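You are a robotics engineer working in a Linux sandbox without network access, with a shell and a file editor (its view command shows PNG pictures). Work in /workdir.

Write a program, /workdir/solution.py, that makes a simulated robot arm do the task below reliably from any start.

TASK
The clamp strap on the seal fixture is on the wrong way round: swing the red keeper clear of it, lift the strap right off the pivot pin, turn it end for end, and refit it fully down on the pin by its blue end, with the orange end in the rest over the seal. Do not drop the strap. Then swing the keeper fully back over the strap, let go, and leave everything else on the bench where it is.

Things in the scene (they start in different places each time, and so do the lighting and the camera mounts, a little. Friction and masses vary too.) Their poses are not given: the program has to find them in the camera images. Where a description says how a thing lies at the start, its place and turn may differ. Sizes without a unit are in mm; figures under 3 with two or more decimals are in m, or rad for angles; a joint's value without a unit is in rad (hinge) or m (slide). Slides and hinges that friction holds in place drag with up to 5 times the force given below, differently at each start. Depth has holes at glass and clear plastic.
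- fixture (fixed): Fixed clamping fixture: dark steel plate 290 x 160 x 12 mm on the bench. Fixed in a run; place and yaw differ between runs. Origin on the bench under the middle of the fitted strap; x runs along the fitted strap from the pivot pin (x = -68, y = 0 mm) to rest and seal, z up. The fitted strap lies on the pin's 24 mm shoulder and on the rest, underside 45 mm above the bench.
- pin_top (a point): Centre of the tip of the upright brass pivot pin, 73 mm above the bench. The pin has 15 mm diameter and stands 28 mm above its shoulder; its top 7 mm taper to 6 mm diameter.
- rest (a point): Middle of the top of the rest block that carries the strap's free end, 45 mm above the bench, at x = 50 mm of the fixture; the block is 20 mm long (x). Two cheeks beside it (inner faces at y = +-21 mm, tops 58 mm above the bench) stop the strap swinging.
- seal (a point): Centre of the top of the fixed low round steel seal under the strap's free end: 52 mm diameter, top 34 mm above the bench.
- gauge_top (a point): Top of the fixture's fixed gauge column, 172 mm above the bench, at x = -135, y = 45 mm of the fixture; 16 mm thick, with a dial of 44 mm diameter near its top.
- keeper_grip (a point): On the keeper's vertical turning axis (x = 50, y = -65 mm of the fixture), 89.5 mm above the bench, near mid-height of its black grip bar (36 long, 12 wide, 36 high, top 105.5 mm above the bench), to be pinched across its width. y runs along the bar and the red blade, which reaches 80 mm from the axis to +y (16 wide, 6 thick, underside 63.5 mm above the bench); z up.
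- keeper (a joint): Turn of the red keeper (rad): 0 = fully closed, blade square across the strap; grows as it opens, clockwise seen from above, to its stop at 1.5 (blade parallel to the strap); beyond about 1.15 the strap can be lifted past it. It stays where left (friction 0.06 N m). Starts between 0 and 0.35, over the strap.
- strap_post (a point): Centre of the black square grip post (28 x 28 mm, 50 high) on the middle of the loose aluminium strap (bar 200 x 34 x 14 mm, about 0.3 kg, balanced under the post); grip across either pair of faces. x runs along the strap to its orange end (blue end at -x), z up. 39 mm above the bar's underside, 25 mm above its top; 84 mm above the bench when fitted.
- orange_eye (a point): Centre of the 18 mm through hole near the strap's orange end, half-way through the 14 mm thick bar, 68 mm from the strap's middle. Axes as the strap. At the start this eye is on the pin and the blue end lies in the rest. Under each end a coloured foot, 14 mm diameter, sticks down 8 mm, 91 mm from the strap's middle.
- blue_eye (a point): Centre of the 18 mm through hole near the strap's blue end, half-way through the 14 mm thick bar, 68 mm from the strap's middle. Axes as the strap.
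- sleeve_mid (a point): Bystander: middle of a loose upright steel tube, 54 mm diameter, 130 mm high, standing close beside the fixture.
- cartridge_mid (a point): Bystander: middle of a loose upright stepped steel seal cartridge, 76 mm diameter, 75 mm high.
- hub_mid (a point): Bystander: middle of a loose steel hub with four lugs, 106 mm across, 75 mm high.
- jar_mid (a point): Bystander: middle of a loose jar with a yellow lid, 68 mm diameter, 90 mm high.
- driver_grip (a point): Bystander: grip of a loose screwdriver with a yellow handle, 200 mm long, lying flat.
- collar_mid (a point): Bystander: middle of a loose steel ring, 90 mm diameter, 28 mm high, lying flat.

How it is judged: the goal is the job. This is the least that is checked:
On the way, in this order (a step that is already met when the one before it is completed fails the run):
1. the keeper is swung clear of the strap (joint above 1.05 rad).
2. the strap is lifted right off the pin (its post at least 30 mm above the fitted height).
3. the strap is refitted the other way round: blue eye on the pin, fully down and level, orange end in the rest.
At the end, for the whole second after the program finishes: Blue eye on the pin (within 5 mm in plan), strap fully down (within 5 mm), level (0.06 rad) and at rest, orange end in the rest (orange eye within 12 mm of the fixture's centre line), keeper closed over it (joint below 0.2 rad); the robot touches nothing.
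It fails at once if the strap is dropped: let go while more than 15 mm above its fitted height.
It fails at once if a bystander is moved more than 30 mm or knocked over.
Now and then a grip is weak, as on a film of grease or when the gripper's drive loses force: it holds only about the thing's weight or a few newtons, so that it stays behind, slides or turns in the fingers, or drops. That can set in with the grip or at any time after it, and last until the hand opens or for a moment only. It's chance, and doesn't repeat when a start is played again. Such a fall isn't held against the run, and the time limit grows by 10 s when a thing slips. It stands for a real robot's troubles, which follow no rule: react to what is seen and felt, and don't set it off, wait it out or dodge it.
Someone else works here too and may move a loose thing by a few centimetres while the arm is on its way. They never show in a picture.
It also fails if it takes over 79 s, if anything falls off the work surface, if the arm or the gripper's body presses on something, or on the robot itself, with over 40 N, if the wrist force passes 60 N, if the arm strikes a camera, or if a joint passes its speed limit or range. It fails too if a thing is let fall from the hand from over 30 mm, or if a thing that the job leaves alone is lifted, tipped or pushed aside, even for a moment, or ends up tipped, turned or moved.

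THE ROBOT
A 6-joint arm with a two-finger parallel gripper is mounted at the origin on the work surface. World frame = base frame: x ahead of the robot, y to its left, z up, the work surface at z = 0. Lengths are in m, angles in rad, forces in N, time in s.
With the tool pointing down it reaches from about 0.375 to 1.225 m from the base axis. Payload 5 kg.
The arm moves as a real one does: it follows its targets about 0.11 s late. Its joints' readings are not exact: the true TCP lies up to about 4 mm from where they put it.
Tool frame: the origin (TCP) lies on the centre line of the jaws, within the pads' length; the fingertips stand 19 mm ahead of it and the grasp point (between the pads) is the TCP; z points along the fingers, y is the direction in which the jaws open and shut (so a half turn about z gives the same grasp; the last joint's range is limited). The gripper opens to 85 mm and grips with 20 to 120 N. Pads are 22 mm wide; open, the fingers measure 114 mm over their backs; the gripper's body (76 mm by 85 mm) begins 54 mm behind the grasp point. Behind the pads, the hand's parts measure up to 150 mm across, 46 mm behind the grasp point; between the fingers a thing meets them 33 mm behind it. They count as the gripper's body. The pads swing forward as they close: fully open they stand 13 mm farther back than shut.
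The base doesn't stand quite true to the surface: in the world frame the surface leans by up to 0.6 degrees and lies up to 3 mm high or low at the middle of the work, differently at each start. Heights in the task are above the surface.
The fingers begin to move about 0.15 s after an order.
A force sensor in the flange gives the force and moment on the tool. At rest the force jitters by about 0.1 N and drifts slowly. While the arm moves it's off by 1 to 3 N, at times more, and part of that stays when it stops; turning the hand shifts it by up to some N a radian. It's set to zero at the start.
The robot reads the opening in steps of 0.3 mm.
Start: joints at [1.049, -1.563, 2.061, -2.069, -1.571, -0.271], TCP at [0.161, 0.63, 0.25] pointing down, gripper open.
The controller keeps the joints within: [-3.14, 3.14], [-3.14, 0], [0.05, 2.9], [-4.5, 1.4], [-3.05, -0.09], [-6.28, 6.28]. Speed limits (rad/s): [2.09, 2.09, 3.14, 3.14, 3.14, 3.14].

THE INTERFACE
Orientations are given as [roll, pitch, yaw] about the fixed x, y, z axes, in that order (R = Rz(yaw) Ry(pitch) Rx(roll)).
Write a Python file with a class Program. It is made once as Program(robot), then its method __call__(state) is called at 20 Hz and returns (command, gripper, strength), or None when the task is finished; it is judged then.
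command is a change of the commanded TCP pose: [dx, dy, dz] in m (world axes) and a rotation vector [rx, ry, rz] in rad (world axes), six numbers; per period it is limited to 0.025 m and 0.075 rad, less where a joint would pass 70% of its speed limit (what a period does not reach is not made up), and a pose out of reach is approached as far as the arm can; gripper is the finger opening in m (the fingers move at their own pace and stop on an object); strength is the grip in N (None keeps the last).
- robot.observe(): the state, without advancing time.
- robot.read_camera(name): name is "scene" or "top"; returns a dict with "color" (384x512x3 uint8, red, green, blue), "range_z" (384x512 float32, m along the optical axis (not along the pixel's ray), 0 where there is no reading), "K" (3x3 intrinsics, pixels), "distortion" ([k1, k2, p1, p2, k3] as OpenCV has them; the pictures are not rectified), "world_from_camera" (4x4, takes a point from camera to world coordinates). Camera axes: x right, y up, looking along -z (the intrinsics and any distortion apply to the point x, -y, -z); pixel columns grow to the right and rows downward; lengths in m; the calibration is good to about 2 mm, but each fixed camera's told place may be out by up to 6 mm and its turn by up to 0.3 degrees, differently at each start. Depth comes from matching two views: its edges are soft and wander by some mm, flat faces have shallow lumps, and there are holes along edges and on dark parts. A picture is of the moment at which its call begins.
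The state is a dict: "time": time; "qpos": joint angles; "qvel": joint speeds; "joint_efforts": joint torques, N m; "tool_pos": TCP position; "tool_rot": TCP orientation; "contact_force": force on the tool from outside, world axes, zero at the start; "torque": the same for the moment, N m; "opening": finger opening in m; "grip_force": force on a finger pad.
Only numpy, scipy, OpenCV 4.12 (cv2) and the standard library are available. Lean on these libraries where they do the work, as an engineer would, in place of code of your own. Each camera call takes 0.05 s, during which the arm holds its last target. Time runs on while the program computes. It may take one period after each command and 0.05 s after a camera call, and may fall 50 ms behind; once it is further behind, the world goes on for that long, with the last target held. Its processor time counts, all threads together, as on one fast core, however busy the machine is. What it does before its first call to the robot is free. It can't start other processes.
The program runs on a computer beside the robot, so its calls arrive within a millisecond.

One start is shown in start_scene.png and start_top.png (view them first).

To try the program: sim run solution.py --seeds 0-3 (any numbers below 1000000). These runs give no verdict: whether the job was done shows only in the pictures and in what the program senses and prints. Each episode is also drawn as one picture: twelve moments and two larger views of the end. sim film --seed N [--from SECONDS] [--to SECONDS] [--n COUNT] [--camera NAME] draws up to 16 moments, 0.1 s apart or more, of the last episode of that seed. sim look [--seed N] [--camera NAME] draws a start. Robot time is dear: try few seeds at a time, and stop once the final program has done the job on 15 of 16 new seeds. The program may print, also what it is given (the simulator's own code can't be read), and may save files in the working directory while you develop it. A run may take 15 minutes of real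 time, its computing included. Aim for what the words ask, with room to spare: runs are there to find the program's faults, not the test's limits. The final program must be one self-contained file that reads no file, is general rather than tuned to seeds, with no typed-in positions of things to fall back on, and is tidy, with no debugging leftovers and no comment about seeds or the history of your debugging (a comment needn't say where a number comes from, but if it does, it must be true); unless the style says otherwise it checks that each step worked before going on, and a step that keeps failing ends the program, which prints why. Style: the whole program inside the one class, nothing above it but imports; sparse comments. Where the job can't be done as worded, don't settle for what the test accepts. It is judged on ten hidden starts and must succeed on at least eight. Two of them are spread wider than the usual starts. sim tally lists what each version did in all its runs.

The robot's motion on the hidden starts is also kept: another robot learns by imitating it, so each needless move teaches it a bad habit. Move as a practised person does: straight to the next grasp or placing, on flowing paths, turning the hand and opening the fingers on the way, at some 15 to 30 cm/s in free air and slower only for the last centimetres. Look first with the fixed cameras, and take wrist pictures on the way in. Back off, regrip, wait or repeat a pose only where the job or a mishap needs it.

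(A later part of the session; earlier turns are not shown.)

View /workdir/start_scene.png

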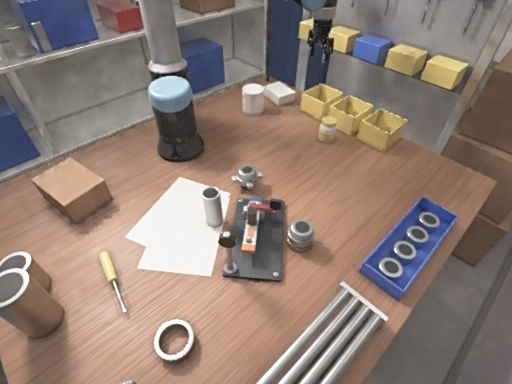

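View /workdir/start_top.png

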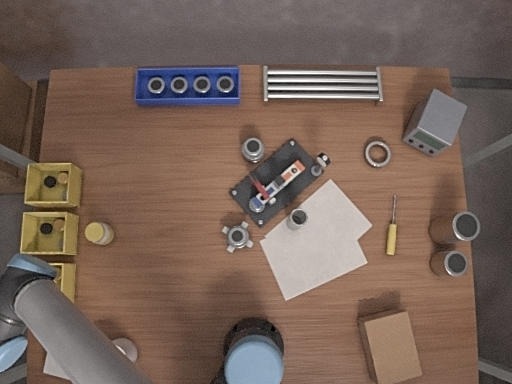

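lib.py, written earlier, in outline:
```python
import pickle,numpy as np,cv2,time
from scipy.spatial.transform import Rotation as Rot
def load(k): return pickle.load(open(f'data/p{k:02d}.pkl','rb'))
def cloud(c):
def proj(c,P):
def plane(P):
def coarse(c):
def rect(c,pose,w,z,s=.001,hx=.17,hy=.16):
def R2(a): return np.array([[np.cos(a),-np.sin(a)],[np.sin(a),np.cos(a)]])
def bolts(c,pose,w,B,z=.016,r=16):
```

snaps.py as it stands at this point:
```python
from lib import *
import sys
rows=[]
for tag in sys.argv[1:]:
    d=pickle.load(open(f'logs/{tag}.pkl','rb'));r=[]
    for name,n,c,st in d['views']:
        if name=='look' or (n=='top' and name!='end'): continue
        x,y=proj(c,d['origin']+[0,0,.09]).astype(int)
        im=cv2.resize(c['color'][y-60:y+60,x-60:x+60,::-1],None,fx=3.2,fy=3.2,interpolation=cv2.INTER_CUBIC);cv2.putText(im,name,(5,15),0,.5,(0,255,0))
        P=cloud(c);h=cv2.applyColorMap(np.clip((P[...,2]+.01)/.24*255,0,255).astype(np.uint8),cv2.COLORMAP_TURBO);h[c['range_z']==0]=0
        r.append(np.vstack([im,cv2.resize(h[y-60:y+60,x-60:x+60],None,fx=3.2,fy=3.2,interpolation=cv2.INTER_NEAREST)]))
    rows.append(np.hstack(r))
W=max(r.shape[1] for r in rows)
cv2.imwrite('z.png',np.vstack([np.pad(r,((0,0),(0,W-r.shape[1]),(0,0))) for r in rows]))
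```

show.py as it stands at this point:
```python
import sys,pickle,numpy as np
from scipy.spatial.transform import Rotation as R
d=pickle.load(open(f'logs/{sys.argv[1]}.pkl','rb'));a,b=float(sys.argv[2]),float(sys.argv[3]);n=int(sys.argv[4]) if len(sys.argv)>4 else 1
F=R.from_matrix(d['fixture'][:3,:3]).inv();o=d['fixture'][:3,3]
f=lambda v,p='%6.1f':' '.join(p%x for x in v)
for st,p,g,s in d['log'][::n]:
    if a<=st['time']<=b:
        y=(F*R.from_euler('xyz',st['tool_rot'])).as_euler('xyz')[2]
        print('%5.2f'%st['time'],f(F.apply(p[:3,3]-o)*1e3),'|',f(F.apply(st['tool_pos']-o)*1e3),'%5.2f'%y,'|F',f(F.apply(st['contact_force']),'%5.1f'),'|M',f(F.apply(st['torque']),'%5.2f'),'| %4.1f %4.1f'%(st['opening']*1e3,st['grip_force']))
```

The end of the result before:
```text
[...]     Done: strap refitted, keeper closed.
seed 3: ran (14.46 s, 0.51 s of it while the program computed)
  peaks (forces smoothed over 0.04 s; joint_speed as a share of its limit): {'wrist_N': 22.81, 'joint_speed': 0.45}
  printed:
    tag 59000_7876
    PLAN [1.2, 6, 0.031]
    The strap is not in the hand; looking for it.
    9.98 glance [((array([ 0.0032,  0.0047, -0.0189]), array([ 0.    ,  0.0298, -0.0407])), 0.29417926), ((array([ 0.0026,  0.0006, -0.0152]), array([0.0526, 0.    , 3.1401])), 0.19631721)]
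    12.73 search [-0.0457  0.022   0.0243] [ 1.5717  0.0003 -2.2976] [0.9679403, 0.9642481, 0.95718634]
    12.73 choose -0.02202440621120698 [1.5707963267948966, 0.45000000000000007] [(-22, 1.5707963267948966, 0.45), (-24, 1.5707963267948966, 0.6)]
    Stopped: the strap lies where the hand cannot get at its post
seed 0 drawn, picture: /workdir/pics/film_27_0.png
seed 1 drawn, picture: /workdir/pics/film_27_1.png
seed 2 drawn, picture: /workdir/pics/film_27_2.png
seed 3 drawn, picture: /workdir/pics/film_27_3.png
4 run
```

```bash
cd /workdir; cat > snaps.py <<'E'
from lib import *
import sys,glob
rows=[]
for tag in sys.argv[1:]:
    d=pickle.load(open(sorted(glob.glob(f'logs/{tag}*'))[-1],'rb'));r=[]
    for name,n,c,st in d['views'][2:][-6:]:
        x,y=proj(c,d['fixture'][:3,3]+[0,0,.05]).astype(int)
        im=cv2.resize(c['color'][y-70:y+70,x-70:x+70,::-1],None,fx=2.3,fy=2.3,interpolation=cv2.INTER_CUBIC);cv2.putText(im,name+' '+tag,(5,15),0,.5,(0,255,0))
        r.append(im)
    rows.append(np.hstack(r))
W=max(r.shape[1] for r in rows)
cv2.imwrite('z.png',np.vstack([np.pad(r,((0,0),(0,W-r.shape[1]),(0,0))) for r in rows]))
E
python3 snaps.py 17228_ 32034_ 59000_; python3 show.py 32034_7877 16.4 19 1;  python3 show.py 49622_7816 10.5 12.8
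```

View /workdir/z.png

```text
16.43    4.7   -3.5  151.9 |    6.2   -1.5  182.8  0.11 |F  -1.6  -0.9   0.4 |M -0.05  0.22 -0.02 | 47.9  0.0
16.48    4.7   -3.5  142.2 |    5.4   -2.8  172.7  0.11 |F  -2.3  -1.2   0.7 |M  0.03  0.17 -0.02 | 47.9  0.0
16.53    4.7   -3.5  133.6 |    5.0   -3.4  162.7  0.11 |F  -2.1  -0.6   0.6 |M  0.07  0.16 -0.02 | 47.9  0.0
16.58    4.7   -3.5  126.9 |    4.8   -3.6  152.9  0.11 |F  -1.4  -0.8  -0.0 |M  0.09  0.14 -0.02 | 47.9  0.0
16.63    4.7   -3.5  122.3 |    4.8   -3.5  143.5  0.11 |F  -1.1   1.0  -0.2 |M  0.10  0.15 -0.01 | 47.9  0.0
16.68    4.7   -3.5  119.8 |    4.7   -3.4  135.3  0.11 |F  -1.9   0.9  -1.5 |M  0.10  0.14 -0.01 | 47.9  0.0
16.73    4.7   -3.5  119.0 |    4.7   -3.4  128.7  0.11 |F  -2.2  -0.1  -0.3 |M  0.09  0.14 -0.01 | 47.9  0.0
16.78    4.7   -3.5  118.9 |    4.7   -3.3  124.0  0.11 |F  -2.3   0.2  -1.1 |M  0.11  0.15 -0.02 | 47.9  0.0
16.83    4.7   -3.5  118.9 |    4.7   -3.2  121.2  0.11 |F  -1.0  -0.3  -0.1 |M  0.10  0.13 -0.02 | 47.9  0.0
16.88    4.7   -3.5  118.9 |    4.7   -3.2  119.7  0.11 |F  -1.6  -0.2   0.5 |M  0.10  0.13 -0.02 | 47.9  0.0
16.93    4.7   -3.5  118.9 |    4.7   -3.3  119.1  0.11 |F  -1.6  -0.1   0.6 |M  0.09  0.13 -0.02 | 47.9  0.0
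16.98    4.7   -3.5  118.9 |    4.7   -3.4  119.0  0.11 |F  -1.1   0.0   0.2 |M  0.09  0.13 -0.01 | 47.9  0.0
17.03    4.7   -3.5  118.9 |    4.7   -3.4  118.9  0.11 |F  -1.2  -0.5  -0.1 |M  0.10  0.14 -0.02 | 47.9  0.0
17.08    4.7   -3.5  118.9 |    4.7   -3.5  118.9  0.11 |F  -0.9   0.2   0.6 |M  0.10  0.13 -0.01 | 47.9  0.0
17.13    4.8   -3.5  118.6 |    4.7   -3.5  118.9  0.11 |F  -1.1  -0.3   0.3 |M  0.10  0.13 -0.01 | 47.9  0.0
17.18    4.9   -3.6  116.9 |    4.8   -3.5  118.9  0.11 |F  -1.5   0.1   0.4 |M  0.10  0.14 -0.02 | 47.9  0.0
17.23    5.2   -3.8  112.7 |    4.8   -3.5  118.7  0.11 |F  -1.0  -0.0   0.8 |M  0.10  0.13 -0.02 | 47.9  0.0
17.28    5.6   -4.1  106.1 |    4.9   -3.6  118.0  0.11 |F  -1.2  -0.1   1.8 |M  0.10  0.13 -0.02 | 47.9  0.0
17.33    6.2   -4.5   98.0 |    5.1   -3.9  115.8  0.11 |F  -0.7   0.6   2.0 |M  0.09  0.13 -0.02 | 47.9  0.0
17.38    6.7   -4.9   89.9 |    5.4   -4.2  111.6  0.11 |F  -0.6   1.1   1.9 |M  0.10  0.13 -0.02 | 47.9  0.0
17.43    7.2   -5.2   83.2 |    5.8   -4.5  105.6  0.11 |F  -1.2   0.0   0.6 |M  0.10  0.13 -0.02 | 47.9  0.0
17.48    7.5   -5.4   78.9 |    6.3   -4.8   98.4  0.11 |F  -1.1  -0.5  -0.3 |M  0.09  0.13 -0.02 | 47.9  0.0
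17.53    7.6   -5.5   76.6 |    6.7   -5.0   91.1  0.11 |F  -0.1  -0.1   0.2 |M  0.09  0.14 -0.01 | 47.9  0.0
17.58    7.7   -5.6   75.6 |    7.0   -5.1   85.0  0.11 |F  -0.6  -1.0  -0.1 |M  0.10  0.14 -0.01 | 47.9  0.0
17.63    7.8   -5.6   74.4 |    7.3   -5.2   80.6  0.11 |F  -1.6  -0.4   0.2 |M  0.10  0.14 -0.01 | 47.9  0.0
17.68    7.9   -5.7   72.9 |    7.4   -5.3   77.8  0.11 |F  -1.5   0.1  -0.6 |M  0.10  0.13 -0.01 | 47.9  0.0
17.73    8.0   -5.8   71.3 |    7.6   -5.4   75.9  0.11 |F  -1.5  -0.1   0.1 |M  0.09  0.13 -0.01 | 47.9  0.0
17.78    8.1   -5.9   69.7 |    7.7   -5.6   74.4  0.11 |F  -1.5   0.4   0.4 |M  0.08  0.13 -0.01 | 47.9  0.0
17.83    8.2   -5.9   68.1 |    7.9   -5.7   73.0  0.11 |F  -0.6   0.1   0.6 |M  0.10  0.13 -0.01 | 47.9  0.0
17.88    8.3   -6.0   66.4 |    8.0   -5.8   71.4  0.11 |F  -1.2  -0.1   0.3 |M  0.09  0.13 -0.02 | 47.9  0.0
17.93    8.4   -6.1   64.8 |    8.1   -5.9   69.8  0.11 |F  -1.6  -0.0   0.6 |M  0.09  0.13 -0.02 | 47.9  0.0
17.98    8.5   -6.2   63.2 |    8.2   -6.0   68.2  0.11 |F  -0.9   0.3   1.0 |M  0.09  0.13 -0.02 | 47.9  0.0
18.03    8.6   -6.3   61.8 |    8.3   -6.0   66.6  0.11 |F  -1.8  -0.4   1.3 |M  0.10  0.13 -0.02 | 47.9  0.0
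18.08    8.7   -6.3   60.6 |    8.4   -6.1   65.0  0.11 |F  -0.8  -0.2   0.9 |M  0.09  0.13 -0.01 | 47.9  0.0
18.13    8.8   -6.3   59.8 |    8.5   -6.2   63.4  0.11 |F  -0.6   0.2   0.5 |M  0.10  0.14 -0.01 | 47.9  0.0
18.18    8.8   -6.4   59.3 |    8.6   -6.2   62.0  0.11 |F  -0.9  -0.7   0.5 |M  0.09  0.13 -0.01 | 47.9  0.0
18.23    8.8   -6.4   59.1 |    8.7   -6.3   60.9  0.11 |F  -0.7  -0.5   0.7 |M  0.09  0.14 -0.01 | 47.9  0.0
18.28    8.8   -6.4   59.1 |    8.7   -6.3   60.1  0.11 |F  -0.6   0.0   0.8 |M  0.09  0.14 -0.01 | 47.9  0.0
18.33    8.8   -6.4   59.1 |    8.8   -6.3   59.5  0.11 |F  -0.8   0.1   0.4 |M  0.09  0.14 -0.02 | 47.9  0.0
18.38    8.8   -6.4   59.1 |    8.8   -6.3   59.3  0.11 |F  -0.9  -0.5   0.8 |M  0.09  0.13 -0.01 | 47.9  0.0
18.43    8.8   -6.4   59.1 |    8.8   -6.3   59.2  0.11 |F  -0.8   0.0   1.0 |M  0.09  0.12 -0.02 | 47.9  0.0
18.48    8.8   -6.4   59.1 |    8.8   -6.4   59.1  0.11 |F  -0.8   0.1   0.7 |M  0.08  0.14 -0.01 | 47.9  0.0
18.53    8.8   -6.4   59.1 |    8.8   -6.4   59.1  0.11 |F  -1.0   0.0   0.4 |M  0.08  0.13 -0.01 | 42.2  0.0
18.58    8.8   -6.4   59.1 |    8.8   -6.4   59.1  0.11 |F  -1.0   0.2   0.8 |M  0.08  0.13 -0.01 | 34.8  0.0
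18.63    8.8   -6.4   59.3 |    8.8   -6.4   59.1  0.11 |F  -1.1   1.6  17.2 |M  1.51  0.13  0.06 | 27.7 24.9
18.68    8.8   -6.4   60.5 |    8.9   -6.6   59.4  0.11 |F  -1.1  -0.1   5.9 |M  0.82  0.14 -0.00 | 27.7 32.3
18.73    8.8   -6.4   63.7 |    8.9   -6.6   59.5  0.11 |F  -0.5  -0.5   3.7 |M  0.52  0.07 -0.03 | 27.7 31.5
18.78    8.8   -6.4   69.2 |    8.8   -6.4   59.9  0.11 |F  -0.4  -0.2  -4.3 |M  0.17  0.23 -0.01 | 27.7 31.7
18.83    8.8   -6.4   77.0 |    8.7   -6.0   61.2  0.11 |F  -0.5  -0.5  -5.4 |M  0.20  0.25 -0.02 | 27.7 31.7
18.88    8.8   -6.4   86.8 |    8.6   -5.9   64.4  0.11 |F  -0.8  -0.5  -6.9 |M  0.20  0.25 -0.02 | 27.7 31.7
18.93    8.8   -6.4   97.6 |    8.6   -5.8   69.8  0.11 |F  -0.7   0.1  -5.9 |M  0.19  0.24 -0.02 | 27.7 31.7
18.98    8.8   -6.4  108.6 |    8.6   -5.8   77.2  0.11 |F  -0.3   0.6  -6.9 |M  0.19  0.23 -0.02 | 27.7 31.7
10.54   -0.1    0.1  207.0 |   -0.2    0.2  206.7 -0.03 |F  -1.1  -0.5  -2.3 |M -0.01  0.02  0.00 | 27.7 31.6
10.59   -0.1    0.1  207.0 |   -0.2    0.2  206.7 -0.01 |F  -0.1  -0.7  -2.9 |M -0.01  0.02  0.00 | 27.7 31.6
10.64   -0.1    0.1  204.5 |   -0.2    0.2  206.7 -0.01 |F  -0.6  -0.6  -2.9 |M -0.00  0.02 -0.00 | 27.7 31.6
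10.74   -0.1    0.1  199.5 |   -0.2    0.2  206.7 -0.00 |F  -0.4  -0.6  -2.5 |M  0.01  0.03 -0.00 | 27.7 31.6
10.79   -0.1    0.1  192.0 |   -0.1    0.1  205.8 -0.00 |F  -0.7  -0.6  -1.3 |M -0.00  0.02 -0.00 | 27.7 31.6
10.84   -0.1    0.1  182.0 |    0.0    0.0  203.1 -0.00 |F  -0.7   0.3  -0.1 |M  0.01  0.01 -0.01 | 27.7 31.6
10.89   -0.1    0.1  171.0 |    0.1   -0.1  198.1  0.00 |F  -0.4   0.4  -0.8 |M -0.00  0.00 -0.00 | 27.7 31.6
10.94   -0.1    0.1  160.0 |    0.1   -0.1  190.9  0.00 |F  -0.8  -1.2  -1.6 |M  0.00  0.01 -0.00 | 27.7 31.6
10.99   -0.1    0.1  149.6 |    0.1   -0.2  181.7 -0.00 |F   1.1  -1.9  -1.6 |M  0.00  0.02 -0.00 | 27.7 31.6
11.04   -0.1    0.1  140.7 |    0.0   -0.1  171.4  0.00 |F   1.0   0.1  -2.2 |M  0.01  0.03  0.00 | 27.7 31.6
11.09   -0.1    0.1  133.6 |   -0.0    0.0  160.9  0.00 |F  -0.3  -1.0  -4.4 |M  0.00  0.02  0.00 | 27.7 31.6
11.14   -0.1    0.1  128.1 |   -0.1    0.2  150.9 -0.00 |F  -0.2   0.0  -5.5 |M  0.01  0.02 -0.00 | 27.7 31.6
11.19   -0.1    0.1  124.5 |   -0.2    0.3  142.2 -0.00 |F  -0.0   0.8  -3.3 |M  0.01  0.02  0.00 | 27.7 31.6
11.24   -0.1    0.1  122.5 |   -0.3    0.4  135.0 -0.00 |F  -1.0  -0.2  -3.0 |M  0.00  0.02 -0.01 | 27.7 31.6
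11.29   -0.1    0.1  120.5 |   -0.3    0.4  129.5 -0.00 |F  -1.5  -0.4  -3.9 |M  0.01  0.02 -0.00 | 27.7 31.6
11.34   -0.1    0.1  118.5 |   -0.3    0.5  125.6 -0.00 |F  -0.5  -1.2  -2.8 |M  0.01  0.03 -0.01 | 27.7 31.6
11.39   -0.1    0.1  116.5 |   -0.3    0.4  122.8 -0.00 |F  -0.0  -0.5  -3.2 |M -0.01  0.02 -0.00 | 27.7 31.6
11.44   -0.1    0.1  114.5 |   -0.2    0.3  120.5 -0.00 |F  -1.2  -0.6  -2.8 |M -0.00  0.02 -0.01 | 27.7 31.6
11.49   -0.1    0.1  112.5 |   -0.2    0.3  118.4 -0.00 |F  -0.1  -0.7  -2.4 |M -0.00  0.01 -0.00 | 27.7 31.6
11.54   -0.1    0.1  110.5 |   -0.2    0.3  116.4 -0.00 |F  -0.9  -0.3  -2.6 |M -0.01  0.03 -0.00 | 27.7 31.6
11.59   -0.1    0.1  108.5 |   -0.2    0.3  114.4  0.00 |F  -1.1  -0.9  -2.4 |M  0.00  0.02  0.00 | 27.7 31.6
11.64   -0.1    0.1  106.5 |   -0.2    0.2  112.4 -0.00 |F  -0.1  -0.6  -1.6 |M  0.00  0.02  0.00 | 27.7 31.6
11.69   -0.1    0.1  104.5 |   -0.2    0.2  110.4 -0.00 |F  -0.6  -0.2  -2.0 |M  0.01  0.02 -0.00 | 27.7 31.6
11.74   -0.1    0.1  102.5 |   -0.2    0.3  108.4 -0.00 |F  -1.6  -0.4  -2.3 |M  0.00  0.02 -0.00 | 27.7 31.6
11.79   -0.1    0.1  100.5 |   -0.2    0.3  106.4  0.00 |F  -0.9  -0.8  -3.3 |M  0.00  0.02  0.00 | 27.7 31.6
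11.84   -0.1    0.1   98.5 |   -0.2    0.2  104.4 -0.00 |F  -0.9  -0.8  -2.7 |M -0.00  0.02 -0.00 | 27.7 31.6
11.89   -0.1    0.1   96.5 |   -0.2    0.2  102.4  0.00 |F  -0.1   0.5  -2.7 |M  0.00  0.02 -0.00 | 27.7 31.6
11.94   -0.1    0.1   94.5 |   -0.2    0.3  100.4  0.00 |F  -0.4  -0.9  -2.4 |M  0.01  0.03 -0.00 | 27.7 31.6
11.99   -0.1    0.1   92.6 |   -0.2    0.2   98.4 -0.00 |F   0.1  -1.0  -2.5 |M -0.01  0.02 -0.01 | 27.7 31.6
12.04   -0.1    0.1   91.3 |   -0.2    0.2   96.4 -0.00 |F   0.0  -0.5  -3.1 |M  0.00  0.01 -0.00 | 27.7 31.6
12.09   -0.1    0.1   90.5 |   -0.2    0.3   94.5 -0.00 |F  -0.5  -0.6  -2.2 |M  0.00  0.02  0.00 | 27.7 31.6
12.14   -0.1    0.1   90.0 |   -0.2    0.3   92.8 -0.00 |F  -0.3  -0.2  -2.7 |M  0.00  0.02 -0.00 | 27.7 31.6
12.19   -0.1    0.1   89.4 |   -0.2    0.3   91.5 -0.00 |F  -0.5  -1.0  -2.1 |M  0.00  0.02  0.00 | 27.7 31.6
12.24   -0.1    0.1   88.9 |   -0.2    0.3   90.6 -0.00 |F  -0.2  -0.7  -2.5 |M -0.00  0.02 -0.01 | 27.7 31.6
12.29   -0.1    0.1   88.3 |   -0.2    0.3   89.9 -0.00 |F  -0.6  -0.9  -2.6 |M -0.01  0.01 -0.01 | 27.7 31.6
12.34   -0.1    0.1   87.8 |   -0.2    0.3   89.3 -0.00 |F  -0.3  -0.5  -2.1 |M -0.01  0.00 -0.00 | 27.7 31.7
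12.39   -0.2    0.2   89.1 |   -0.0   -0.0   89.1  0.00 |F  -2.4   2.5  14.7 |M  1.04  0.56  0.03 | 27.7 33.7
12.44   -0.2    0.2   89.1 |    0.2   -0.4   89.0  0.00 |F  -2.9   3.0  17.8 |M  1.26  0.65  0.04 | 27.7 34.3
12.49   -0.2    0.2   89.1 |    0.2   -0.4   89.2  0.00 |F   0.9  -1.5   4.5 |M -0.26 -0.22  0.02 | 27.7 32.4
12.54   -0.2    0.2   89.1 |    0.0   -0.2   89.2 -0.00 |F  -0.5  -1.0   1.9 |M -0.18 -0.04  0.01 | 27.7 32.2
12.59   -0.2    0.2   89.1 |   -0.0   -0.0   89.2  0.00 |F   0.2  -0.8   1.1 |M -0.16 -0.04  0.01 | 27.7 32.1
12.64   -0.2    0.2   89.3 |   -0.1    0.1   89.1 -0.00 |F  -0.1  -0.4   0.2 |M  0.01  0.02 -0.01 | 33.5  0.0
12.69   -0.2    0.2   91.0 |   -0.2    0.2   89.1 -0.00 |F  -0.2  -0.1   0.4 |M  0.00  0.01 -0.00 | 41.1  0.0
12.74   -0.2    0.2   95.2 |   -0.2    0.3   89.2 -0.00 |F  -0.0  -0.7   0.1 |M  0.00  0.00 -0.01 | 45.7  0.0
12.79   -0.2    0.2  102.1 |   -0.3    0.3   90.0 -0.00 |F  -0.4  -0.6  -0.9 |M -0.00  0.02 -0.00 | 46.0  0.0
```

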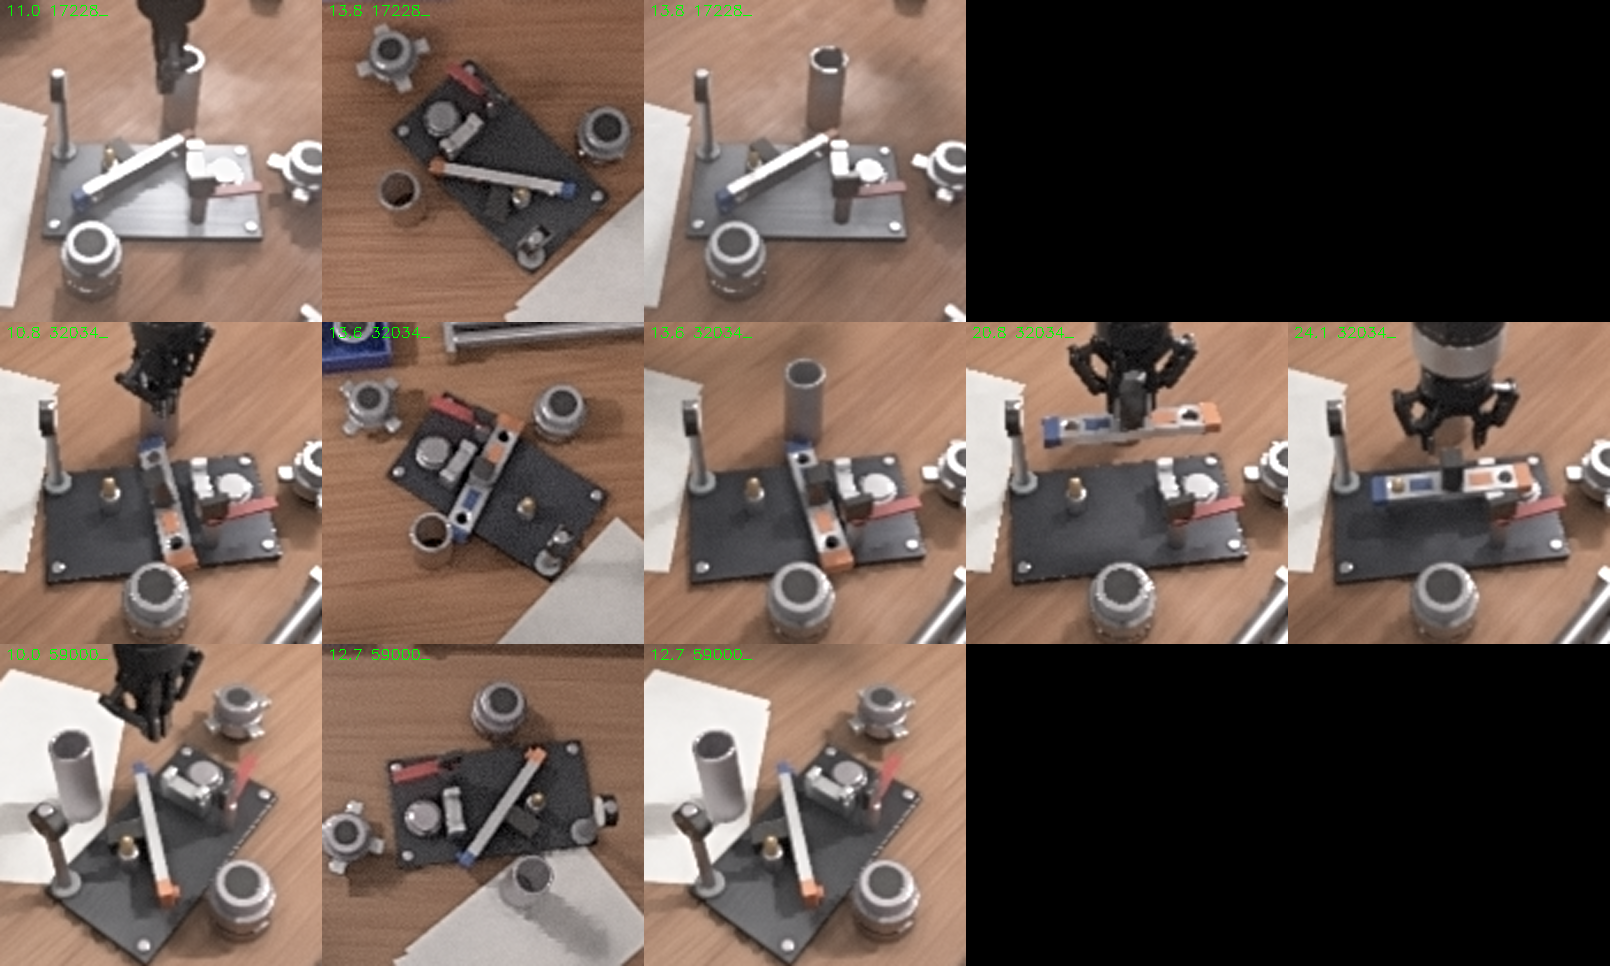

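```bash
cd /workdir; cat > pk.py <<'E'
import sys,pickle,numpy as np,glob
for tag in sys.argv[1:]:
  for fn in sorted(glob.glob(f'logs/{tag}*')):
    d=pickle.load(open(fn,'rb'));F=np.array([l[0]['contact_force'] for l in d['log']]);t=np.array([l[0]['time'] for l in d['log']])
    from scipy.ndimage import median_filter
    n=np.linalg.norm(F-median_filter(F,(21,1)),axis=1);print(fn,[(round(t[i],2),int(n[i])) for i in range(1,len(n)-1) if n[i]>14 and n[i]>=n[i-1] and n[i]>=n[i+1]])
E
python3 pk.py 32034_ 44607_ 00818 03324; python3 show.py 44607_7877 8.1 9.9 ; python3 show.py 32034_7877 25.5 26.6
```

```text
logs/32034_7877.pkl [(np.float64(4.71), 15), (np.float64(8.21), 15), (np.float64(18.63), 16), (np.float64(19.13), 27), (np.float64(22.98), 16)]
logs/44607_7877.pkl [(np.float64(3.92), 17), (np.float64(9.42), 17), (np.float64(14.27), 28)]
logs/00818_7815.pkl [(np.float64(4.12), 17)]
logs/03324_7816.pkl []
 8.12   -0.0    0.1  191.4 |   -0.5   -0.3  189.9 -3.14 |F  11.7   4.5   1.0 |M  0.00 -0.06 -0.13 |  0.0  0.0
 8.17   -0.0    0.1  191.3 |   -0.3   -0.2  191.0 -3.14 |F  11.4   4.3  -0.1 |M  0.00 -0.07 -0.12 |  6.0  0.0
 8.27   -0.0    0.1  190.2 |   -0.1   -0.0  191.4 -3.14 |F  11.6   4.5  -0.8 |M  0.00 -0.07 -0.13 | 20.9  0.0
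 8.32   -0.0    0.1  187.3 |   -0.1    0.0  191.4 -3.14 |F  11.7   4.8  -0.2 |M  0.00 -0.07 -0.12 | 28.3  0.0
 8.37   -0.0    0.1  182.3 |   -0.1    0.0  190.9 -3.14 |F  11.8   4.9   0.9 |M  0.00 -0.06 -0.13 | 35.9  0.0
 8.42   -0.0    0.1  175.2 |   -0.1   -0.0  189.4 -3.14 |F  11.5   4.4   1.8 |M  0.00 -0.07 -0.12 | 43.2  0.0
 8.47   -0.0    0.1  166.3 |   -0.2   -0.1  186.3 -3.14 |F  11.3   4.4   0.9 |M -0.00 -0.04 -0.13 | 47.9  0.0
 8.52   -0.0    0.1  156.4 |   -0.3   -0.1  181.4 -3.14 |F  12.3   5.0   1.7 |M -0.00 -0.05 -0.13 | 47.9  0.0
 8.57   -0.0    0.1  146.4 |   -0.3   -0.2  174.6 -3.14 |F  11.8   4.5   0.7 |M  0.00 -0.04 -0.13 | 47.9  0.0
 8.62   -0.0    0.1  136.4 |   -0.3   -0.2  166.2 -3.14 |F  12.1   3.7  -0.2 |M  0.01 -0.05 -0.13 | 47.9  0.0
 8.67   -0.0    0.1  126.4 |   -0.3   -0.2  156.9 -3.14 |F  12.6   4.9   0.1 |M  0.01 -0.05 -0.13 | 47.9  0.0
 8.72   -0.0    0.1  116.5 |   -0.3   -0.1  147.2 -3.14 |F  11.7   4.9  -0.3 |M  0.00 -0.05 -0.13 | 47.9  0.0
 8.77   -0.0    0.1  107.3 |   -0.2   -0.1  137.3 -3.14 |F  10.8   4.2   0.4 |M  0.00 -0.05 -0.12 | 47.9  0.0
 8.82   -0.0    0.1   99.7 |   -0.2   -0.1  127.3 -3.14 |F  10.5   5.3   0.2 |M  0.01 -0.04 -0.13 | 47.9  0.0
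 8.87   -0.0    0.1   94.2 |   -0.2   -0.0  117.7 -3.14 |F  11.4   5.7  -0.2 |M  0.00 -0.05 -0.13 | 47.9  0.0
 8.92   -0.0    0.1   90.8 |   -0.1    0.0  108.9  3.14 |F  13.0   5.4  -1.3 |M -0.00 -0.04 -0.12 | 47.9  0.0
 8.97   -0.0    0.1   89.3 |    0.0    0.1  101.5  3.14 |F  11.2   5.2  -1.0 |M  0.01 -0.05 -0.13 | 47.9  0.0
 9.02   -0.0    0.1   89.0 |    0.1    0.1   96.0  3.14 |F  11.1   5.2  -1.7 |M  0.00 -0.04 -0.13 | 47.9  0.0
 9.07   -0.0    0.1   89.0 |    0.2    0.2   92.3  3.14 |F  11.6   4.5  -0.8 |M  0.00 -0.05 -0.12 | 47.9  0.0
 9.12   -0.0    0.1   89.0 |    0.2    0.2   90.4  3.14 |F  11.4   4.9  -0.0 |M  0.01 -0.04 -0.13 | 47.9  0.0
 9.17   -0.0    0.1   89.0 |    0.2    0.2   89.5  3.14 |F  11.4   5.1   0.2 |M  0.00 -0.05 -0.13 | 47.9  0.0
 9.22   -0.0    0.1   89.0 |    0.1    0.1   89.1  3.14 |F  11.3   4.5   0.7 |M  0.01 -0.04 -0.13 | 47.9  0.0
 9.27   -0.0    0.1   89.0 |    0.0    0.1   89.0  3.14 |F  11.4   4.2   0.5 |M  0.00 -0.05 -0.13 | 47.9  0.0
 9.32   -0.0    0.1   89.0 |    0.0    0.1   89.0  3.14 |F  11.8   4.6   0.3 |M  0.01 -0.04 -0.13 | 42.2  0.0
 9.37   -0.0    0.1   89.0 |   -0.0    0.1   89.0  3.14 |F  11.2   4.4   0.6 |M  0.00 -0.03 -0.13 | 34.8  0.0
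 9.42   -0.0    0.1   89.2 |   -0.0    0.1   89.0 -3.14 |F  14.8   5.4  15.5 |M  0.41 -0.84  0.15 | 27.7 24.3
 9.47   -0.0    0.1   90.4 |   -0.1   -0.0   89.1 -3.14 |F  10.6   3.7   1.6 |M -0.18  0.16 -0.12 | 27.7 32.5
 9.52   -0.0    0.1   93.6 |   -0.1    0.0   89.2 -3.14 |F  11.2   4.4  -2.6 |M -0.04  0.02 -0.12 | 27.7 32.1
 9.57   -0.0    0.1   99.1 |    0.2    0.2   89.5  3.14 |F  11.3   4.6  -4.2 |M  0.02 -0.06 -0.12 | 27.7 32.0
 9.62   -0.0    0.1  106.9 |    0.3    0.3   91.1  3.14 |F  11.9   4.7  -4.9 |M  0.01 -0.06 -0.13 | 27.7 32.0
 9.67   -0.0    0.1  116.7 |    0.4    0.4   94.4  3.14 |F  10.9   4.4  -6.1 |M  0.02 -0.06 -0.12 | 27.7 32.0
 9.72   -0.0    0.1  127.5 |    0.5    0.4   99.7  3.14 |F  11.2   4.6  -5.7 |M  0.01 -0.05 -0.13 | 27.7 32.0
 9.77   -0.0    0.1  138.5 |    0.4    0.4  107.2  3.14 |F  11.4   4.5  -4.6 |M  0.01 -0.06 -0.13 | 27.7 32.0
 9.82   -0.0    0.1  149.5 |    0.3    0.3  116.3  3.14 |F  10.4   3.7  -4.0 |M -0.00 -0.06 -0.13 | 27.7 32.0
 9.87   -0.0    0.1  160.5 |    0.2    0.2  126.5  3.14 |F  10.7   4.0  -4.2 |M -0.00 -0.06 -0.13 | 27.7 32.0
25.53   49.9  -65.0  115.7 |   49.2  -64.3  139.5  0.18 |F  -1.3  -0.0   1.8 |M -0.04 -0.04 -0.02 | 44.1  0.0
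25.58   49.9  -65.0  108.0 |   49.7  -64.9  132.7  0.16 |F  -0.6  -0.6   1.8 |M -0.03 -0.03 -0.02 | 44.1  0.0
25.63   49.9  -65.0  102.0 |   49.9  -65.1  124.8  0.16 |F  -0.6  -0.4   1.3 |M -0.02 -0.02 -0.02 | 44.1  0.0
25.68   49.9  -65.0   98.2 |   50.0  -65.1  116.8  0.15 |F  -0.6  -0.1   1.0 |M -0.01 -0.00 -0.02 | 44.1  0.0
25.73   49.9  -65.0   96.4 |   49.9  -65.0  109.5  0.15 |F  -1.1   0.4   0.6 |M -0.01  0.01 -0.01 | 44.1  0.0
25.78   49.9  -65.0   96.0 |   49.9  -64.9  103.7  0.15 |F  -0.3  -0.2  -0.7 |M  0.00  0.00 -0.00 | 44.1  0.0
25.83   49.9  -65.0   96.0 |   49.8  -64.8   99.7  0.15 |F  -1.0  -0.2  -0.6 |M -0.00 -0.00 -0.01 | 44.1  0.0
25.88   49.9  -65.0   96.0 |   49.8  -64.7   97.5  0.15 |F  -0.5  -0.7  -0.6 |M -0.00  0.00 -0.01 | 44.1  0.0
25.93   49.9  -65.0   96.0 |   49.9  -64.8   96.5  0.15 |F  -0.9  -0.6   0.1 |M -0.01 -0.00 -0.01 | 44.1  0.0
25.98   49.9  -65.0   96.0 |   49.9  -64.9   96.1  0.15 |F  -0.9  -0.3   0.3 |M -0.01 -0.00 -0.00 | 44.1  0.0
26.03   49.9  -65.0   96.0 |   49.9  -64.9   96.0  0.15 |F  -0.6  -0.4   0.5 |M -0.01 -0.00 -0.01 | 44.1  0.0
26.08   49.9  -65.0   96.0 |   49.9  -65.0   96.0  0.15 |F  -1.1  -0.5   0.7 |M -0.01 -0.01 -0.01 | 38.1  0.0
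26.13   49.9  -65.0   96.0 |   49.9  -65.0   96.0  0.15 |F  -0.6  -0.1   0.6 |M -0.01 -0.00 -0.01 | 30.7  0.0
26.18   49.9  -65.0   96.0 |   50.0  -65.0   96.0  0.15 |F  -0.9  -0.2   0.5 |M -0.01 -0.01 -0.01 | 23.1  0.0
26.23   49.9  -65.0   96.0 |   50.0  -65.0   96.0  0.15 |F  -1.0  -0.7   0.8 |M -0.01 -0.01 -0.02 | 15.8  0.0
26.28   49.9  -65.0   96.0 |   50.0  -65.1   96.1  0.15 |F  -1.3   0.5   1.4 |M  0.39  0.20  0.20 | 11.7 27.4
26.33   49.9  -65.0   96.0 |   50.0  -65.1   96.1  0.15 |F  -1.6   1.2   3.6 |M  0.59  0.25  0.21 | 11.2 56.2
26.38   49.9  -65.0   96.0 |   50.0  -65.1   96.1  0.15 |F  -1.9   0.6   3.2 |M  0.53  0.22  0.15 | 11.2 56.1
26.43   49.9  -65.0   96.0 |   50.0  -65.1   96.1  0.15 |F  -1.3   0.4   3.4 |M  0.49  0.14 -0.06 | 11.2 56.0
26.48   50.0  -65.0   96.0 |   50.0  -65.1   96.1  0.16 |F  -1.0   0.4   3.3 |M  0.50  0.11 -0.29 | 11.2 56.0
26.53   50.0  -65.0   96.0 |   50.0  -65.1   96.1  0.18 |F  -1.4   0.7   3.2 |M  0.52  0.09 -0.30 | 11.2 56.0
26.58   50.0  -65.0   96.0 |   50.0  -65.1   96.1  0.21 |F  -1.7   0.3   2.5 |M  0.52  0.11 -0.29 | 11.2 56.0
```

```bash
cd /workdir; python3 show.py 32034_7877 18.9 19.6; python3 show.py 44607_7877 9.9 14.5 2;  sim film --seed 2 --from 18.8 --to 19.5 --n 8
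```

```text
18.93    8.8   -6.4   97.6 |    8.6   -5.8   69.8  0.11 |F  -0.7   0.1  -5.9 |M  0.19  0.24 -0.02 | 27.7 31.7
18.98    8.8   -6.4  108.6 |    8.6   -5.8   77.2  0.11 |F  -0.3   0.6  -6.9 |M  0.19  0.23 -0.02 | 27.7 31.7
19.03    8.8   -6.4  119.6 |    8.6   -5.9   86.4  0.11 |F  -1.1   0.7  -6.2 |M  0.18  0.21 -0.02 | 27.7 31.7
19.08    8.8   -6.4  130.6 |    8.7   -6.1   96.6  0.11 |F   4.7 -11.9 -23.7 |M -1.82 -0.95 -0.01 | 27.7 34.4
19.13    8.8   -6.4  141.6 |    8.3   -4.4  105.5  0.11 |F -12.5  23.2 -15.6 |M  9.57  4.15 -0.02 | 27.7 86.4
19.18    8.8   -6.4  152.6 |    8.1   -4.6  116.5  0.11 |F  -9.3  -0.4  -6.1 |M  0.33  2.71 -0.62 | 27.5 40.0
19.23    8.8   -6.4  163.6 |    8.2   -5.7  128.4  0.11 |F -10.1  -2.0  -5.6 |M -0.04  2.65 -0.61 | 27.5 39.9
19.28    8.8   -6.4  174.6 |    8.3   -6.0  139.7  0.11 |F  -4.7  -0.8  -4.8 |M  0.10  1.14 -0.23 | 27.5 39.5
19.33    8.8   -6.4  185.0 |    8.5   -6.2  150.8  0.11 |F  -1.7   0.1  -4.5 |M  0.13  0.13 -0.02 | 27.5 39.4
19.38    8.7   -6.3  193.9 |    8.7   -6.3  161.9  0.11 |F  -0.3  -0.5  -6.0 |M  0.08  0.08 -0.02 | 27.5 39.4
19.43    8.6   -6.2  200.6 |    8.8   -6.5  172.8  0.11 |F  -0.4   0.6  -5.6 |M  0.02  0.01 -0.01 | 27.5 39.4
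19.48    8.4   -6.1  204.8 |    8.8   -6.6  183.0  0.12 |F  -1.1   0.0  -3.9 |M  0.00 -0.03 -0.01 | 27.5 39.5
19.53    8.1   -5.9  206.9 |    8.9   -6.6  191.6  0.13 |F  -0.5  -1.0  -3.1 |M -0.01 -0.03 -0.02 | 27.5 39.5
19.58    7.7   -5.6  207.5 |    8.7   -6.5  198.3  0.15 |F  -1.2  -0.2  -3.3 |M -0.01 -0.02 -0.03 | 27.5 39.5
 9.92   -0.0    0.1  171.5 |    0.1    0.2  137.3  3.14 |F  11.9   4.7  -4.9 |M -0.00 -0.05 -0.12 | 27.7 32.0
10.02   -0.0    0.1  191.4 |    0.0    0.1  159.2  3.14 |F  12.1   3.8  -4.9 |M  0.00 -0.05 -0.13 | 27.7 32.0
10.12   -0.0    0.1  203.5 |   -0.1    0.0  180.2 -3.14 |F  10.7   4.7  -2.5 |M  0.00 -0.06 -0.12 | 27.7 32.0
10.22   -0.0    0.1  206.9 |   -0.1   -0.1  196.4 -3.13 |F  10.2   4.9  -1.6 |M -0.00 -0.05 -0.13 | 27.7 31.9
10.32   -0.0    0.1  207.0 |   -0.1   -0.0  204.4 -3.07 |F   9.5   4.8  -2.9 |M -0.00 -0.05 -0.13 | 27.7 31.9
10.42   -0.0    0.1  207.0 |    0.1    0.1  206.4 -2.96 |F  10.7   5.4  -4.5 |M  0.00 -0.06 -0.11 | 27.7 31.8
10.52   -0.0    0.1  207.0 |    0.2    0.2  206.7 -2.83 |F   8.1   6.3  -4.8 |M  0.01 -0.05 -0.09 | 27.7 31.8
10.62   -0.0    0.1  207.0 |    0.2    0.2  206.7 -2.69 |F   7.7   5.1  -5.1 |M  0.01 -0.04 -0.08 | 27.7 31.8
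10.72   -0.0    0.1  207.0 |    0.2    0.2  206.7 -2.55 |F   7.6   6.9  -3.8 |M  0.01 -0.03 -0.06 | 27.7 31.8
10.82   -0.0    0.1  207.0 |    0.2    0.2  206.7 -2.41 |F   8.2   6.0  -4.5 |M  0.01 -0.04 -0.04 | 27.7 31.8
10.92   -0.0    0.1  207.0 |    0.2    0.2  206.7 -2.26 |F   5.7   5.1  -3.7 |M  0.01 -0.04 -0.03 | 27.7 31.8
11.02   -0.0    0.1  207.0 |    0.2    0.2  206.7 -2.12 |F   4.7   6.1  -4.0 |M  0.01 -0.03 -0.01 | 27.7 31.8
11.12   -0.0    0.1  207.0 |    0.2    0.2  206.7 -1.98 |F   3.2   5.1  -3.9 |M  0.00 -0.02  0.00 | 27.7 31.8
11.22   -0.0    0.1  207.0 |    0.2    0.2  206.7 -1.84 |F   3.3   4.1  -3.7 |M  0.01 -0.01 -0.00 | 27.7 31.8
11.32   -0.0    0.1  207.0 |    0.2    0.2  206.7 -1.70 |F   3.9   2.4  -3.7 |M  0.01 -0.02  0.01 | 27.7 31.8
11.42   -0.0    0.1  207.0 |    0.2    0.2  206.7 -1.55 |F   1.2   2.5  -5.4 |M  0.01 -0.01 -0.00 | 27.7 31.8
11.52   -0.0    0.1  207.0 |    0.2    0.2  206.7 -1.41 |F  -0.1   2.8  -4.5 |M -0.00 -0.01  0.01 | 27.7 31.8
11.62   -0.0    0.1  207.0 |    0.2    0.2  206.7 -1.27 |F   1.2   2.8  -4.8 |M -0.01 -0.00  0.01 | 27.7 31.8
11.72   -0.0    0.1  207.0 |    0.2    0.2  206.7 -1.13 |F  -1.2   1.4  -3.9 |M -0.01  0.00  0.00 | 27.7 31.8
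11.82   -0.0    0.1  207.0 |    0.2    0.2  206.7 -0.99 |F   0.0  -1.1  -4.0 |M -0.01  0.00 -0.01 | 27.7 31.8
11.92   -0.0    0.1  207.0 |    0.2    0.2  206.7 -0.84 |F   0.4  -1.8  -3.7 |M -0.02  0.01 -0.01 | 27.7 31.8
12.02   -0.0    0.1  207.0 |    0.2    0.2  206.7 -0.70 |F  -2.0  -3.3  -4.6 |M -0.03  0.00 -0.03 | 27.7 31.8
12.12   -0.0    0.1  207.0 |    0.2    0.2  206.7 -0.56 |F   0.5  -4.3  -5.1 |M -0.03  0.01 -0.03 | 27.7 31.8
12.22   -0.0    0.1  207.0 |    0.2    0.2  206.7 -0.42 |F   0.4  -5.2  -3.2 |M -0.03  0.00 -0.04 | 27.7 31.8
12.32   -0.0    0.1  207.0 |    0.2    0.2  206.7 -0.28 |F   0.7  -5.0  -4.9 |M -0.04  0.01 -0.06 | 27.7 31.8
12.42   -0.0    0.1  207.0 |    0.2    0.2  206.7 -0.15 |F   1.7  -5.1  -3.0 |M -0.05 -0.01 -0.06 | 27.7 35.9
12.52   -0.0    0.1  207.0 |    0.2    0.2  206.7 -0.05 |F   3.1  -6.2  -2.7 |M -0.05 -0.01 -0.08 | 27.7 35.9
12.62   -0.0    0.1  207.0 |    0.2    0.2  206.7 -0.01 |F   2.5  -7.0  -3.7 |M -0.05 -0.01 -0.09 | 27.7 35.9
12.77   -0.0    0.1  199.5 |    0.2    0.2  206.6 -0.00 |F   3.0  -6.1  -3.0 |M -0.05 -0.02 -0.09 | 27.7 35.9
12.87   -0.0    0.1  182.0 |   -0.0    0.0  203.0 -0.00 |F   2.3  -7.0  -2.2 |M -0.06 -0.01 -0.09 | 27.7 35.9
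12.97   -0.0    0.1  160.0 |   -0.2   -0.1  190.8  0.00 |F   2.8  -7.1  -0.8 |M -0.06 -0.02 -0.09 | 27.7 35.9
13.07   -0.0    0.1  140.7 |   -0.1   -0.1  171.3  0.00 |F   2.7  -6.6  -2.9 |M -0.06 -0.03 -0.09 | 27.7 35.9
13.17   -0.0    0.1  128.1 |    0.1    0.1  150.9  0.00 |F   3.7  -7.5  -2.9 |M -0.05 -0.03 -0.09 | 27.7 35.9
13.27   -0.0    0.1  122.5 |    0.3    0.3  134.9 -0.00 |F   2.8  -8.3  -4.8 |M -0.06 -0.02 -0.10 | 27.7 35.9
13.37   -0.0    0.1  118.5 |    0.4    0.3  125.5 -0.00 |F   2.8  -7.1  -3.7 |M -0.04 -0.04 -0.10 | 27.7 35.9
13.47   -0.0    0.1  114.5 |    0.3    0.3  120.5 -0.00 |F   2.3  -6.3  -3.1 |M -0.06 -0.02 -0.09 | 27.7 35.9
13.57   -0.0    0.1  110.5 |    0.3    0.2  116.4  0.00 |F   2.4  -6.5  -3.0 |M -0.05 -0.01 -0.09 | 27.7 35.9
13.67   -0.0    0.1  106.5 |    0.2    0.2  112.4 -0.00 |F   2.2  -7.3  -3.4 |M -0.06 -0.02 -0.10 | 27.7 35.9
13.77   -0.0    0.1  102.5 |    0.2    0.2  108.4  0.00 |F   2.3  -7.1  -3.6 |M -0.06 -0.01 -0.10 | 27.7 35.9
13.87   -0.0    0.1   98.5 |    0.2    0.2  104.4 -0.00 |F   2.5  -7.3  -3.8 |M -0.06 -0.02 -0.09 | 27.7 35.9
13.97   -0.0    0.1   94.5 |    0.2    0.2  100.4  0.00 |F   3.2  -6.6  -3.6 |M -0.06 -0.02 -0.09 | 27.7 35.9
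14.07   -0.0    0.1   91.3 |    0.2    0.2   96.4  0.00 |F   2.5  -6.2  -2.9 |M -0.06 -0.02 -0.10 | 27.7 35.9
14.17   -0.0    0.1   90.0 |    0.3    0.2   92.7  0.00 |F   2.2  -6.9  -2.6 |M -0.06 -0.03 -0.09 | 27.7 35.9
14.27    0.0    0.2   91.5 |   -0.4   -0.2   91.4  0.00 |F   8.8  -3.6  25.9 |M  1.19 -2.38 -0.10 | 27.7 39.8
14.37    0.0    0.2   91.5 |   -0.4   -0.1   91.7 -0.00 |F   1.8  -7.9   3.9 |M -0.45 -0.05 -0.16 | 27.7 36.9
14.47    0.0    0.2   91.8 |   -0.1    0.1   91.6 -0.00 |F   3.4  -6.6  -0.2 |M -0.03 -0.03 -0.09 | 33.5  0.0
picture: /workdir/pics/part_0_2.png
```

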